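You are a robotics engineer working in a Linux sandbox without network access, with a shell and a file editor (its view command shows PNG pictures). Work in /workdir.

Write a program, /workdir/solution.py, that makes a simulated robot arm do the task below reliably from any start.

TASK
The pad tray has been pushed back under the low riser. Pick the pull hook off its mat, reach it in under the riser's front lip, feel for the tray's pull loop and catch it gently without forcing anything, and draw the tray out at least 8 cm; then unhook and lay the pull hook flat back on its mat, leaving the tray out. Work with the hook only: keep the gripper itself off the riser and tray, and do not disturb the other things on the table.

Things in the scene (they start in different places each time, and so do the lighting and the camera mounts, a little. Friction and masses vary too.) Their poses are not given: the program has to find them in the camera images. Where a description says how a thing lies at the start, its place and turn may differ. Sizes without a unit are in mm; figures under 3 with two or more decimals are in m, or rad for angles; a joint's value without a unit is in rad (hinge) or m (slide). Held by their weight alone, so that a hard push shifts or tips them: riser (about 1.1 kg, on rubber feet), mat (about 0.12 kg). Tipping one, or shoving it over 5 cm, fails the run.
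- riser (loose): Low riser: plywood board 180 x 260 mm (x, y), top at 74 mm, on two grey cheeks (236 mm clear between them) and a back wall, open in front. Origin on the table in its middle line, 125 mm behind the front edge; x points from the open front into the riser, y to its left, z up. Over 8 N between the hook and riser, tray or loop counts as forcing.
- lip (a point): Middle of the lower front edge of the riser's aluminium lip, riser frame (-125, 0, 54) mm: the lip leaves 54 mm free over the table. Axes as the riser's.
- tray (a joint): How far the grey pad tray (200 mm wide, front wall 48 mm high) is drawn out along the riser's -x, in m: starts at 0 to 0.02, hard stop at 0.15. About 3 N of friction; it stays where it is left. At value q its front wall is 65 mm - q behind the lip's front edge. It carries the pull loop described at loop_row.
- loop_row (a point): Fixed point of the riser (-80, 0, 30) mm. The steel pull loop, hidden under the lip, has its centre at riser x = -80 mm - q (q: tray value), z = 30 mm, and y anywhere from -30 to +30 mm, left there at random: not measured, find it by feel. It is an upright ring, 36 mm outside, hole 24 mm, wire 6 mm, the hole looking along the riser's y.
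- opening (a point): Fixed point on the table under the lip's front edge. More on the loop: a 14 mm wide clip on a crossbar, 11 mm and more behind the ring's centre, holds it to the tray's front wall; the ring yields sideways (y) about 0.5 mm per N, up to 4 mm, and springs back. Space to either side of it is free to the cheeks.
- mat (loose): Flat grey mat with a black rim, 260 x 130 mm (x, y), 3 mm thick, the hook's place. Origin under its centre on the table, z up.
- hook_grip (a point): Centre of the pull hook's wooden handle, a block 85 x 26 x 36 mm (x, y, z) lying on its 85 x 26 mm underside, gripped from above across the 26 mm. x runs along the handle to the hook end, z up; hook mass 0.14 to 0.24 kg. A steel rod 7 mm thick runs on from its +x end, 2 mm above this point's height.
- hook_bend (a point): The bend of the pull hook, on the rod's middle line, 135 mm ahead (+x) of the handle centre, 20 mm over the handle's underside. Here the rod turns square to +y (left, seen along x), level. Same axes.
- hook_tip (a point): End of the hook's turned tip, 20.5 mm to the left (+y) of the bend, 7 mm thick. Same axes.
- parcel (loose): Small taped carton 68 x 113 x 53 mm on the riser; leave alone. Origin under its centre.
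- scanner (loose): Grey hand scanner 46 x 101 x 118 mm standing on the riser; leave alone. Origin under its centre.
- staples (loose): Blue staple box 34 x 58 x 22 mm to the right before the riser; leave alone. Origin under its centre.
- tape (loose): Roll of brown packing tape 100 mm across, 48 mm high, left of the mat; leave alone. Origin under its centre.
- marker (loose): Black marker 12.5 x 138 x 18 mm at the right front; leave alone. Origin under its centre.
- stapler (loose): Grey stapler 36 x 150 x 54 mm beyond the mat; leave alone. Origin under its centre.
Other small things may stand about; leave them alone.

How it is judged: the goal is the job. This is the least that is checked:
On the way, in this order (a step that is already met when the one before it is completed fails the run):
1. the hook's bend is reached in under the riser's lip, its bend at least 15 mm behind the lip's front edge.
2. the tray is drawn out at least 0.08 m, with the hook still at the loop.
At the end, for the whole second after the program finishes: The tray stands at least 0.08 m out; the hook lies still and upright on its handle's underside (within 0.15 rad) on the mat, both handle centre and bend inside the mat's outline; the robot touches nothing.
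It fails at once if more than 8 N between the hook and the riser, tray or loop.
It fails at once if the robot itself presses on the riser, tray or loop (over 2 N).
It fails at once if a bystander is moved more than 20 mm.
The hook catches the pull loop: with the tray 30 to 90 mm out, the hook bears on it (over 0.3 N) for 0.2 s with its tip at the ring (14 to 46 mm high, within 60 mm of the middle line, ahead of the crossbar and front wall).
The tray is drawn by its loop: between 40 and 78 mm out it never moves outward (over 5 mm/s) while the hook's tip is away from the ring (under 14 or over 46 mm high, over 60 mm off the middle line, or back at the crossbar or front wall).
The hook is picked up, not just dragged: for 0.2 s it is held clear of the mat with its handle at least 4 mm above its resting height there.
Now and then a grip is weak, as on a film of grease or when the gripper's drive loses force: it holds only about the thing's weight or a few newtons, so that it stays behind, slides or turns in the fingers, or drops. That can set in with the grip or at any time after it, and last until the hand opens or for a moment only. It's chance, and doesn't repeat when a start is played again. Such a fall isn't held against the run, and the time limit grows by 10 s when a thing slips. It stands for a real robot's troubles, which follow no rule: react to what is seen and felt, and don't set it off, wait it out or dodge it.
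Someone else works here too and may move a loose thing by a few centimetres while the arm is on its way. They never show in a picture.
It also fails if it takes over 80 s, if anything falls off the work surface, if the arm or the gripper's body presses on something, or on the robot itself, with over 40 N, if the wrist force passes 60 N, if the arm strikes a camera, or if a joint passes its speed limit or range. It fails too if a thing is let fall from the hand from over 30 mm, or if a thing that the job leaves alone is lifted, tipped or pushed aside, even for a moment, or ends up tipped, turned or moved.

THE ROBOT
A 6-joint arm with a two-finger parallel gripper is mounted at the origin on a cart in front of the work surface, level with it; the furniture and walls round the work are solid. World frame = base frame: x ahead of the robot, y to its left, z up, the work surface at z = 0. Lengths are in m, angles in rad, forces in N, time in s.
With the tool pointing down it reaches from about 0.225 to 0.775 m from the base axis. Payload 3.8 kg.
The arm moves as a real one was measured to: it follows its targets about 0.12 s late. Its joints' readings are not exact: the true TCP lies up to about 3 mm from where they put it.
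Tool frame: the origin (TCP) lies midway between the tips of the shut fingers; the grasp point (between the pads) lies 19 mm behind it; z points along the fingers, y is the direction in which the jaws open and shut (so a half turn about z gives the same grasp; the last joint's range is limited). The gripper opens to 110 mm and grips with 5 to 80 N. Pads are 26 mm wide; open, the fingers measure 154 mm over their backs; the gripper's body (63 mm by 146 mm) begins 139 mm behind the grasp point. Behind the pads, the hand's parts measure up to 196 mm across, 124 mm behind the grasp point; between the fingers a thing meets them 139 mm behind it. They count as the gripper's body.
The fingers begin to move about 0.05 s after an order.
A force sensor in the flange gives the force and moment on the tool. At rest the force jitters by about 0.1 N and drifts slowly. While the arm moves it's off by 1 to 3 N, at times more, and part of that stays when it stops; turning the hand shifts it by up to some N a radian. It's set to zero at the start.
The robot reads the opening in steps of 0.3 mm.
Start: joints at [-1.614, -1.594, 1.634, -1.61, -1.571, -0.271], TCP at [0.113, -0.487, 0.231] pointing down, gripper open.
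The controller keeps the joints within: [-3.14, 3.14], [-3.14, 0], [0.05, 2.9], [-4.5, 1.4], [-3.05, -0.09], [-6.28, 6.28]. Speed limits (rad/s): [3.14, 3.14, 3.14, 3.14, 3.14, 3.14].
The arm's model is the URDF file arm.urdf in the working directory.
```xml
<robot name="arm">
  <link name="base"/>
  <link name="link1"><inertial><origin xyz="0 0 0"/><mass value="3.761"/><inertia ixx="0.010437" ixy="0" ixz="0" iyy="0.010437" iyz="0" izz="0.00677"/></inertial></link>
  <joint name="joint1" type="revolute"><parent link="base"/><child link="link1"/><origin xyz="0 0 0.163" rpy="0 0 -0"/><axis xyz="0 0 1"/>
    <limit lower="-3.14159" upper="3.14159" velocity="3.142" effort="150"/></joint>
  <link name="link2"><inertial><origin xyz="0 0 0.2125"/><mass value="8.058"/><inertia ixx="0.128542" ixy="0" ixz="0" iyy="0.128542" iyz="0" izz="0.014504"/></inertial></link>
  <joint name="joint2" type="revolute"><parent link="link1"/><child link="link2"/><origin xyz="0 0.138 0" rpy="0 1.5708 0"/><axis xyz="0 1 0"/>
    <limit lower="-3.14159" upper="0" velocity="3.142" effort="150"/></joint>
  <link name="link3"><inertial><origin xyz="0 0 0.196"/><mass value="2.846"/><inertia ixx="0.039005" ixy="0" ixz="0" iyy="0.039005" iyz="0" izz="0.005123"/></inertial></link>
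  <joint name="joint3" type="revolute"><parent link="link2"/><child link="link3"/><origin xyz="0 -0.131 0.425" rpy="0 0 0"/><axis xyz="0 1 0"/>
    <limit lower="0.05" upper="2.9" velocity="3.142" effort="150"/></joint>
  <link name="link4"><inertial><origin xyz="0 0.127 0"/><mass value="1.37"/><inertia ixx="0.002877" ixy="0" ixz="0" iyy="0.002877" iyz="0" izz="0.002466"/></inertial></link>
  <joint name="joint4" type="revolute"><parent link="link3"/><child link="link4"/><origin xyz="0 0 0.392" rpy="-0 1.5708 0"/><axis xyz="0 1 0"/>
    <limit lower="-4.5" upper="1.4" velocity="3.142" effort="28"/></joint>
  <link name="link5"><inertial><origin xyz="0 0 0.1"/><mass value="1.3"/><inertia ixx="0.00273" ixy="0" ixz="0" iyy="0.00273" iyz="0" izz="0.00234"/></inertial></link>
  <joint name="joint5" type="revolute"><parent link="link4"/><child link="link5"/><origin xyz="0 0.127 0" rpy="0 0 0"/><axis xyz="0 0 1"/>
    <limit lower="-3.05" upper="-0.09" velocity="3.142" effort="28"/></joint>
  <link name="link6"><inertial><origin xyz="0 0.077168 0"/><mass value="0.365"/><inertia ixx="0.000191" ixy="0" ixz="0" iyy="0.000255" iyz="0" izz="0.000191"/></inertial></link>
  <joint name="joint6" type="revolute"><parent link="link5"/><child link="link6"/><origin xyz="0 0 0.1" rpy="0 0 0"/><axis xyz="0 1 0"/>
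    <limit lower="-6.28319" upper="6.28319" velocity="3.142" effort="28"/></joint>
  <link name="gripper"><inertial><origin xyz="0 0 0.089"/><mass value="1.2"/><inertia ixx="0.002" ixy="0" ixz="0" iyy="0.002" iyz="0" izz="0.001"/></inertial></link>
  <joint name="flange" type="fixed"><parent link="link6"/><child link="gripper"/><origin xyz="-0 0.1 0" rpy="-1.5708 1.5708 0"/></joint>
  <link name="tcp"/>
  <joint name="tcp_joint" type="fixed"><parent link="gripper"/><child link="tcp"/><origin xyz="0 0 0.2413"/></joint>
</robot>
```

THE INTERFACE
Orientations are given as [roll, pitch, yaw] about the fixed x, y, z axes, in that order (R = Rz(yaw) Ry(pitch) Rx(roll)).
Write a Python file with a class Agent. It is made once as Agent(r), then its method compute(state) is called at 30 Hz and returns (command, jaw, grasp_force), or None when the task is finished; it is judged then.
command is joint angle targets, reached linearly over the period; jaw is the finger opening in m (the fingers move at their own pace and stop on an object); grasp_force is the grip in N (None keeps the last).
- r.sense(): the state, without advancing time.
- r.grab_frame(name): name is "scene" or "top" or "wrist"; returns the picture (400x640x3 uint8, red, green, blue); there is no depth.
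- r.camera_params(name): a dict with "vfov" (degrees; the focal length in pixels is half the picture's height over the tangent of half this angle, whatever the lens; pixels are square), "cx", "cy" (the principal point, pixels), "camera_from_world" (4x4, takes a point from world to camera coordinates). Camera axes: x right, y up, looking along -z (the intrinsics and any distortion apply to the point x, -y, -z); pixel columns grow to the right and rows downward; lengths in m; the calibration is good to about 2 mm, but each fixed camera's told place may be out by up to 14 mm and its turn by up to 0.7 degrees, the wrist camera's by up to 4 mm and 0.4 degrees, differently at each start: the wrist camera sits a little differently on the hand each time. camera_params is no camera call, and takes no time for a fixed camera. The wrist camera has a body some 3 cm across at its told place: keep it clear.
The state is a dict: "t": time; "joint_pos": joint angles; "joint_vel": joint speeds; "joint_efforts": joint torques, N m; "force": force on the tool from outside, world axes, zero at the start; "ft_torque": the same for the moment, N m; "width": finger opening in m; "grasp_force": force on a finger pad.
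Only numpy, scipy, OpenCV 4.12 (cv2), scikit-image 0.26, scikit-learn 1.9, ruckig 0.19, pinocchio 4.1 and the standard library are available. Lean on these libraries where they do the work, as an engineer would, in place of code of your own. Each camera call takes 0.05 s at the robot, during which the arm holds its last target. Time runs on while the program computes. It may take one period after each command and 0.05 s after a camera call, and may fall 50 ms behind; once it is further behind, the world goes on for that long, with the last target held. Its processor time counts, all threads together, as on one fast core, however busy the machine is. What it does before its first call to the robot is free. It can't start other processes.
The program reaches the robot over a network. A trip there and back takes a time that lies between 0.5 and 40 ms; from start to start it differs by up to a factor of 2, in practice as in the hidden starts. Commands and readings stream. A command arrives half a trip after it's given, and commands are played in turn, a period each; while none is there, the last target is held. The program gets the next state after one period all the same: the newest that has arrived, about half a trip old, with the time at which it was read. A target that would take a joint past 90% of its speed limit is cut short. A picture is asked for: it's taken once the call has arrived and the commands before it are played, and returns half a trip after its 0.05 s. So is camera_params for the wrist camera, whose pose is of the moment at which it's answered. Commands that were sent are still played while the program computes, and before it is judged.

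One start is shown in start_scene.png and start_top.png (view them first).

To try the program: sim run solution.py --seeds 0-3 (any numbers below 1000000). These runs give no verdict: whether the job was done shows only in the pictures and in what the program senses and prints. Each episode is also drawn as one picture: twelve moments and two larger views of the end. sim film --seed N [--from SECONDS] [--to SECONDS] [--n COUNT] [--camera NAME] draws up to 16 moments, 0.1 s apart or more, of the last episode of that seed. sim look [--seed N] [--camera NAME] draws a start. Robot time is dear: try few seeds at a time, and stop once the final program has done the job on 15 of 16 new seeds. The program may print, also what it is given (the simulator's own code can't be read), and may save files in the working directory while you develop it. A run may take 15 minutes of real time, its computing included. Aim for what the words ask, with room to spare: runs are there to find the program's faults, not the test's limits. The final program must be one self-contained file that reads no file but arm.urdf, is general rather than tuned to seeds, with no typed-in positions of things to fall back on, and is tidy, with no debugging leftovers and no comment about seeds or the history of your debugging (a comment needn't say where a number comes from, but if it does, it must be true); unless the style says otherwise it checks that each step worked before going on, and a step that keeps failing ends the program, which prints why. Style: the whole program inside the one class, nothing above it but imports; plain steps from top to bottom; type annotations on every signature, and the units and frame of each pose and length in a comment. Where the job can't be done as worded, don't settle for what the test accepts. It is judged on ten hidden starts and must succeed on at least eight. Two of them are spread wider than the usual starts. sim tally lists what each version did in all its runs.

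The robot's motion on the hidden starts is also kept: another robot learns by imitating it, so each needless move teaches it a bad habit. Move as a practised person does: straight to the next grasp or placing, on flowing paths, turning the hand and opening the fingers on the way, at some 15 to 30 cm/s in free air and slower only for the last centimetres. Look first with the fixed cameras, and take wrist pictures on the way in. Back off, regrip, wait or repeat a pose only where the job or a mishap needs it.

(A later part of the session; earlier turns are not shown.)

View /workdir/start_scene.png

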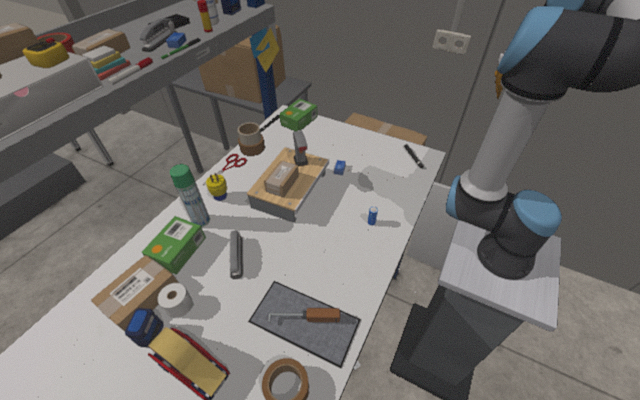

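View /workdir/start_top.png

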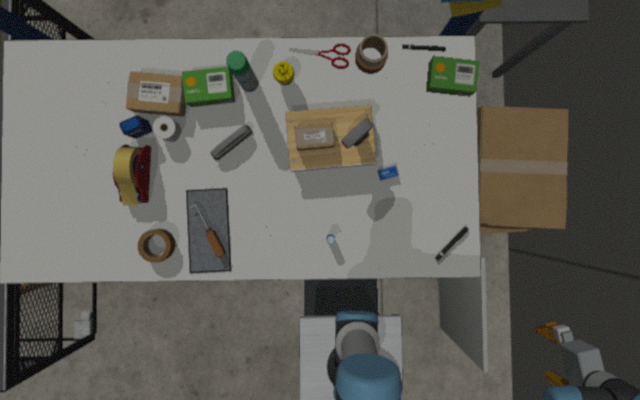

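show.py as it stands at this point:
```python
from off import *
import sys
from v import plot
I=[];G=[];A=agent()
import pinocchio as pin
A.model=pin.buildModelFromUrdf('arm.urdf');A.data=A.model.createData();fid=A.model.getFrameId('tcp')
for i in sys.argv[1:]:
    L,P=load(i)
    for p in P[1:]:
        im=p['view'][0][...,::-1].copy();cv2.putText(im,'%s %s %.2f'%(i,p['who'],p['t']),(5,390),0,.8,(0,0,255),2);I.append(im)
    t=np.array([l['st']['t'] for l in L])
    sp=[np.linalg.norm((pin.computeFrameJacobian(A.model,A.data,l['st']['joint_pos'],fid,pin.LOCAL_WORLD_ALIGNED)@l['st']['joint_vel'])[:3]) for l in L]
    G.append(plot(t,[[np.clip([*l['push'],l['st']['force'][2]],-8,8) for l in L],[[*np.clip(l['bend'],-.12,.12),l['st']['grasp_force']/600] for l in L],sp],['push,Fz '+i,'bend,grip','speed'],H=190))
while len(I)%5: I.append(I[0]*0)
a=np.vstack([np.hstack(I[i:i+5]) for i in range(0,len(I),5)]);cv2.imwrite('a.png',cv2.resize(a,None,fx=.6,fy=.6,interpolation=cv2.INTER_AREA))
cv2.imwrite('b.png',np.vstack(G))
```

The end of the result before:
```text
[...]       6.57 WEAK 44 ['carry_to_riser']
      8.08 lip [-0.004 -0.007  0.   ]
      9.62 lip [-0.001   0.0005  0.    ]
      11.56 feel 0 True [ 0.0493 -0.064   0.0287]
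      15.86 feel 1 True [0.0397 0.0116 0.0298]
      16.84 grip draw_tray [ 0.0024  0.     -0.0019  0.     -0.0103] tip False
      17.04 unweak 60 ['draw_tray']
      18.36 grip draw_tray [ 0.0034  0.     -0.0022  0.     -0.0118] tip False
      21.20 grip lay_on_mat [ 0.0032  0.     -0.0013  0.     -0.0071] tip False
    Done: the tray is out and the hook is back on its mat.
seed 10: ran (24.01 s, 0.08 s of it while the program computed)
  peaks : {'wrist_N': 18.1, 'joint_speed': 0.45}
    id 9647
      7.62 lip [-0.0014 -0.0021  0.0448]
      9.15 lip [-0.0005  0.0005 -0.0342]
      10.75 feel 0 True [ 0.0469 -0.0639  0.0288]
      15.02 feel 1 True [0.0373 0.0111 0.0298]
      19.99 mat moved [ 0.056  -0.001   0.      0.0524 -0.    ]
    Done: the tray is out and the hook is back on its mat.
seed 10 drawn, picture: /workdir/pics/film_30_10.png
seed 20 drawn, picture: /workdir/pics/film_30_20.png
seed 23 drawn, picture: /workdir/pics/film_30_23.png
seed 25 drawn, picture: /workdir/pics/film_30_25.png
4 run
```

```bash
cd /workdir; python show.py 7548 6406 9647
```

View /workdir/a.png

View /workdir/b.png

View /workdir/pics/film_30_20.png

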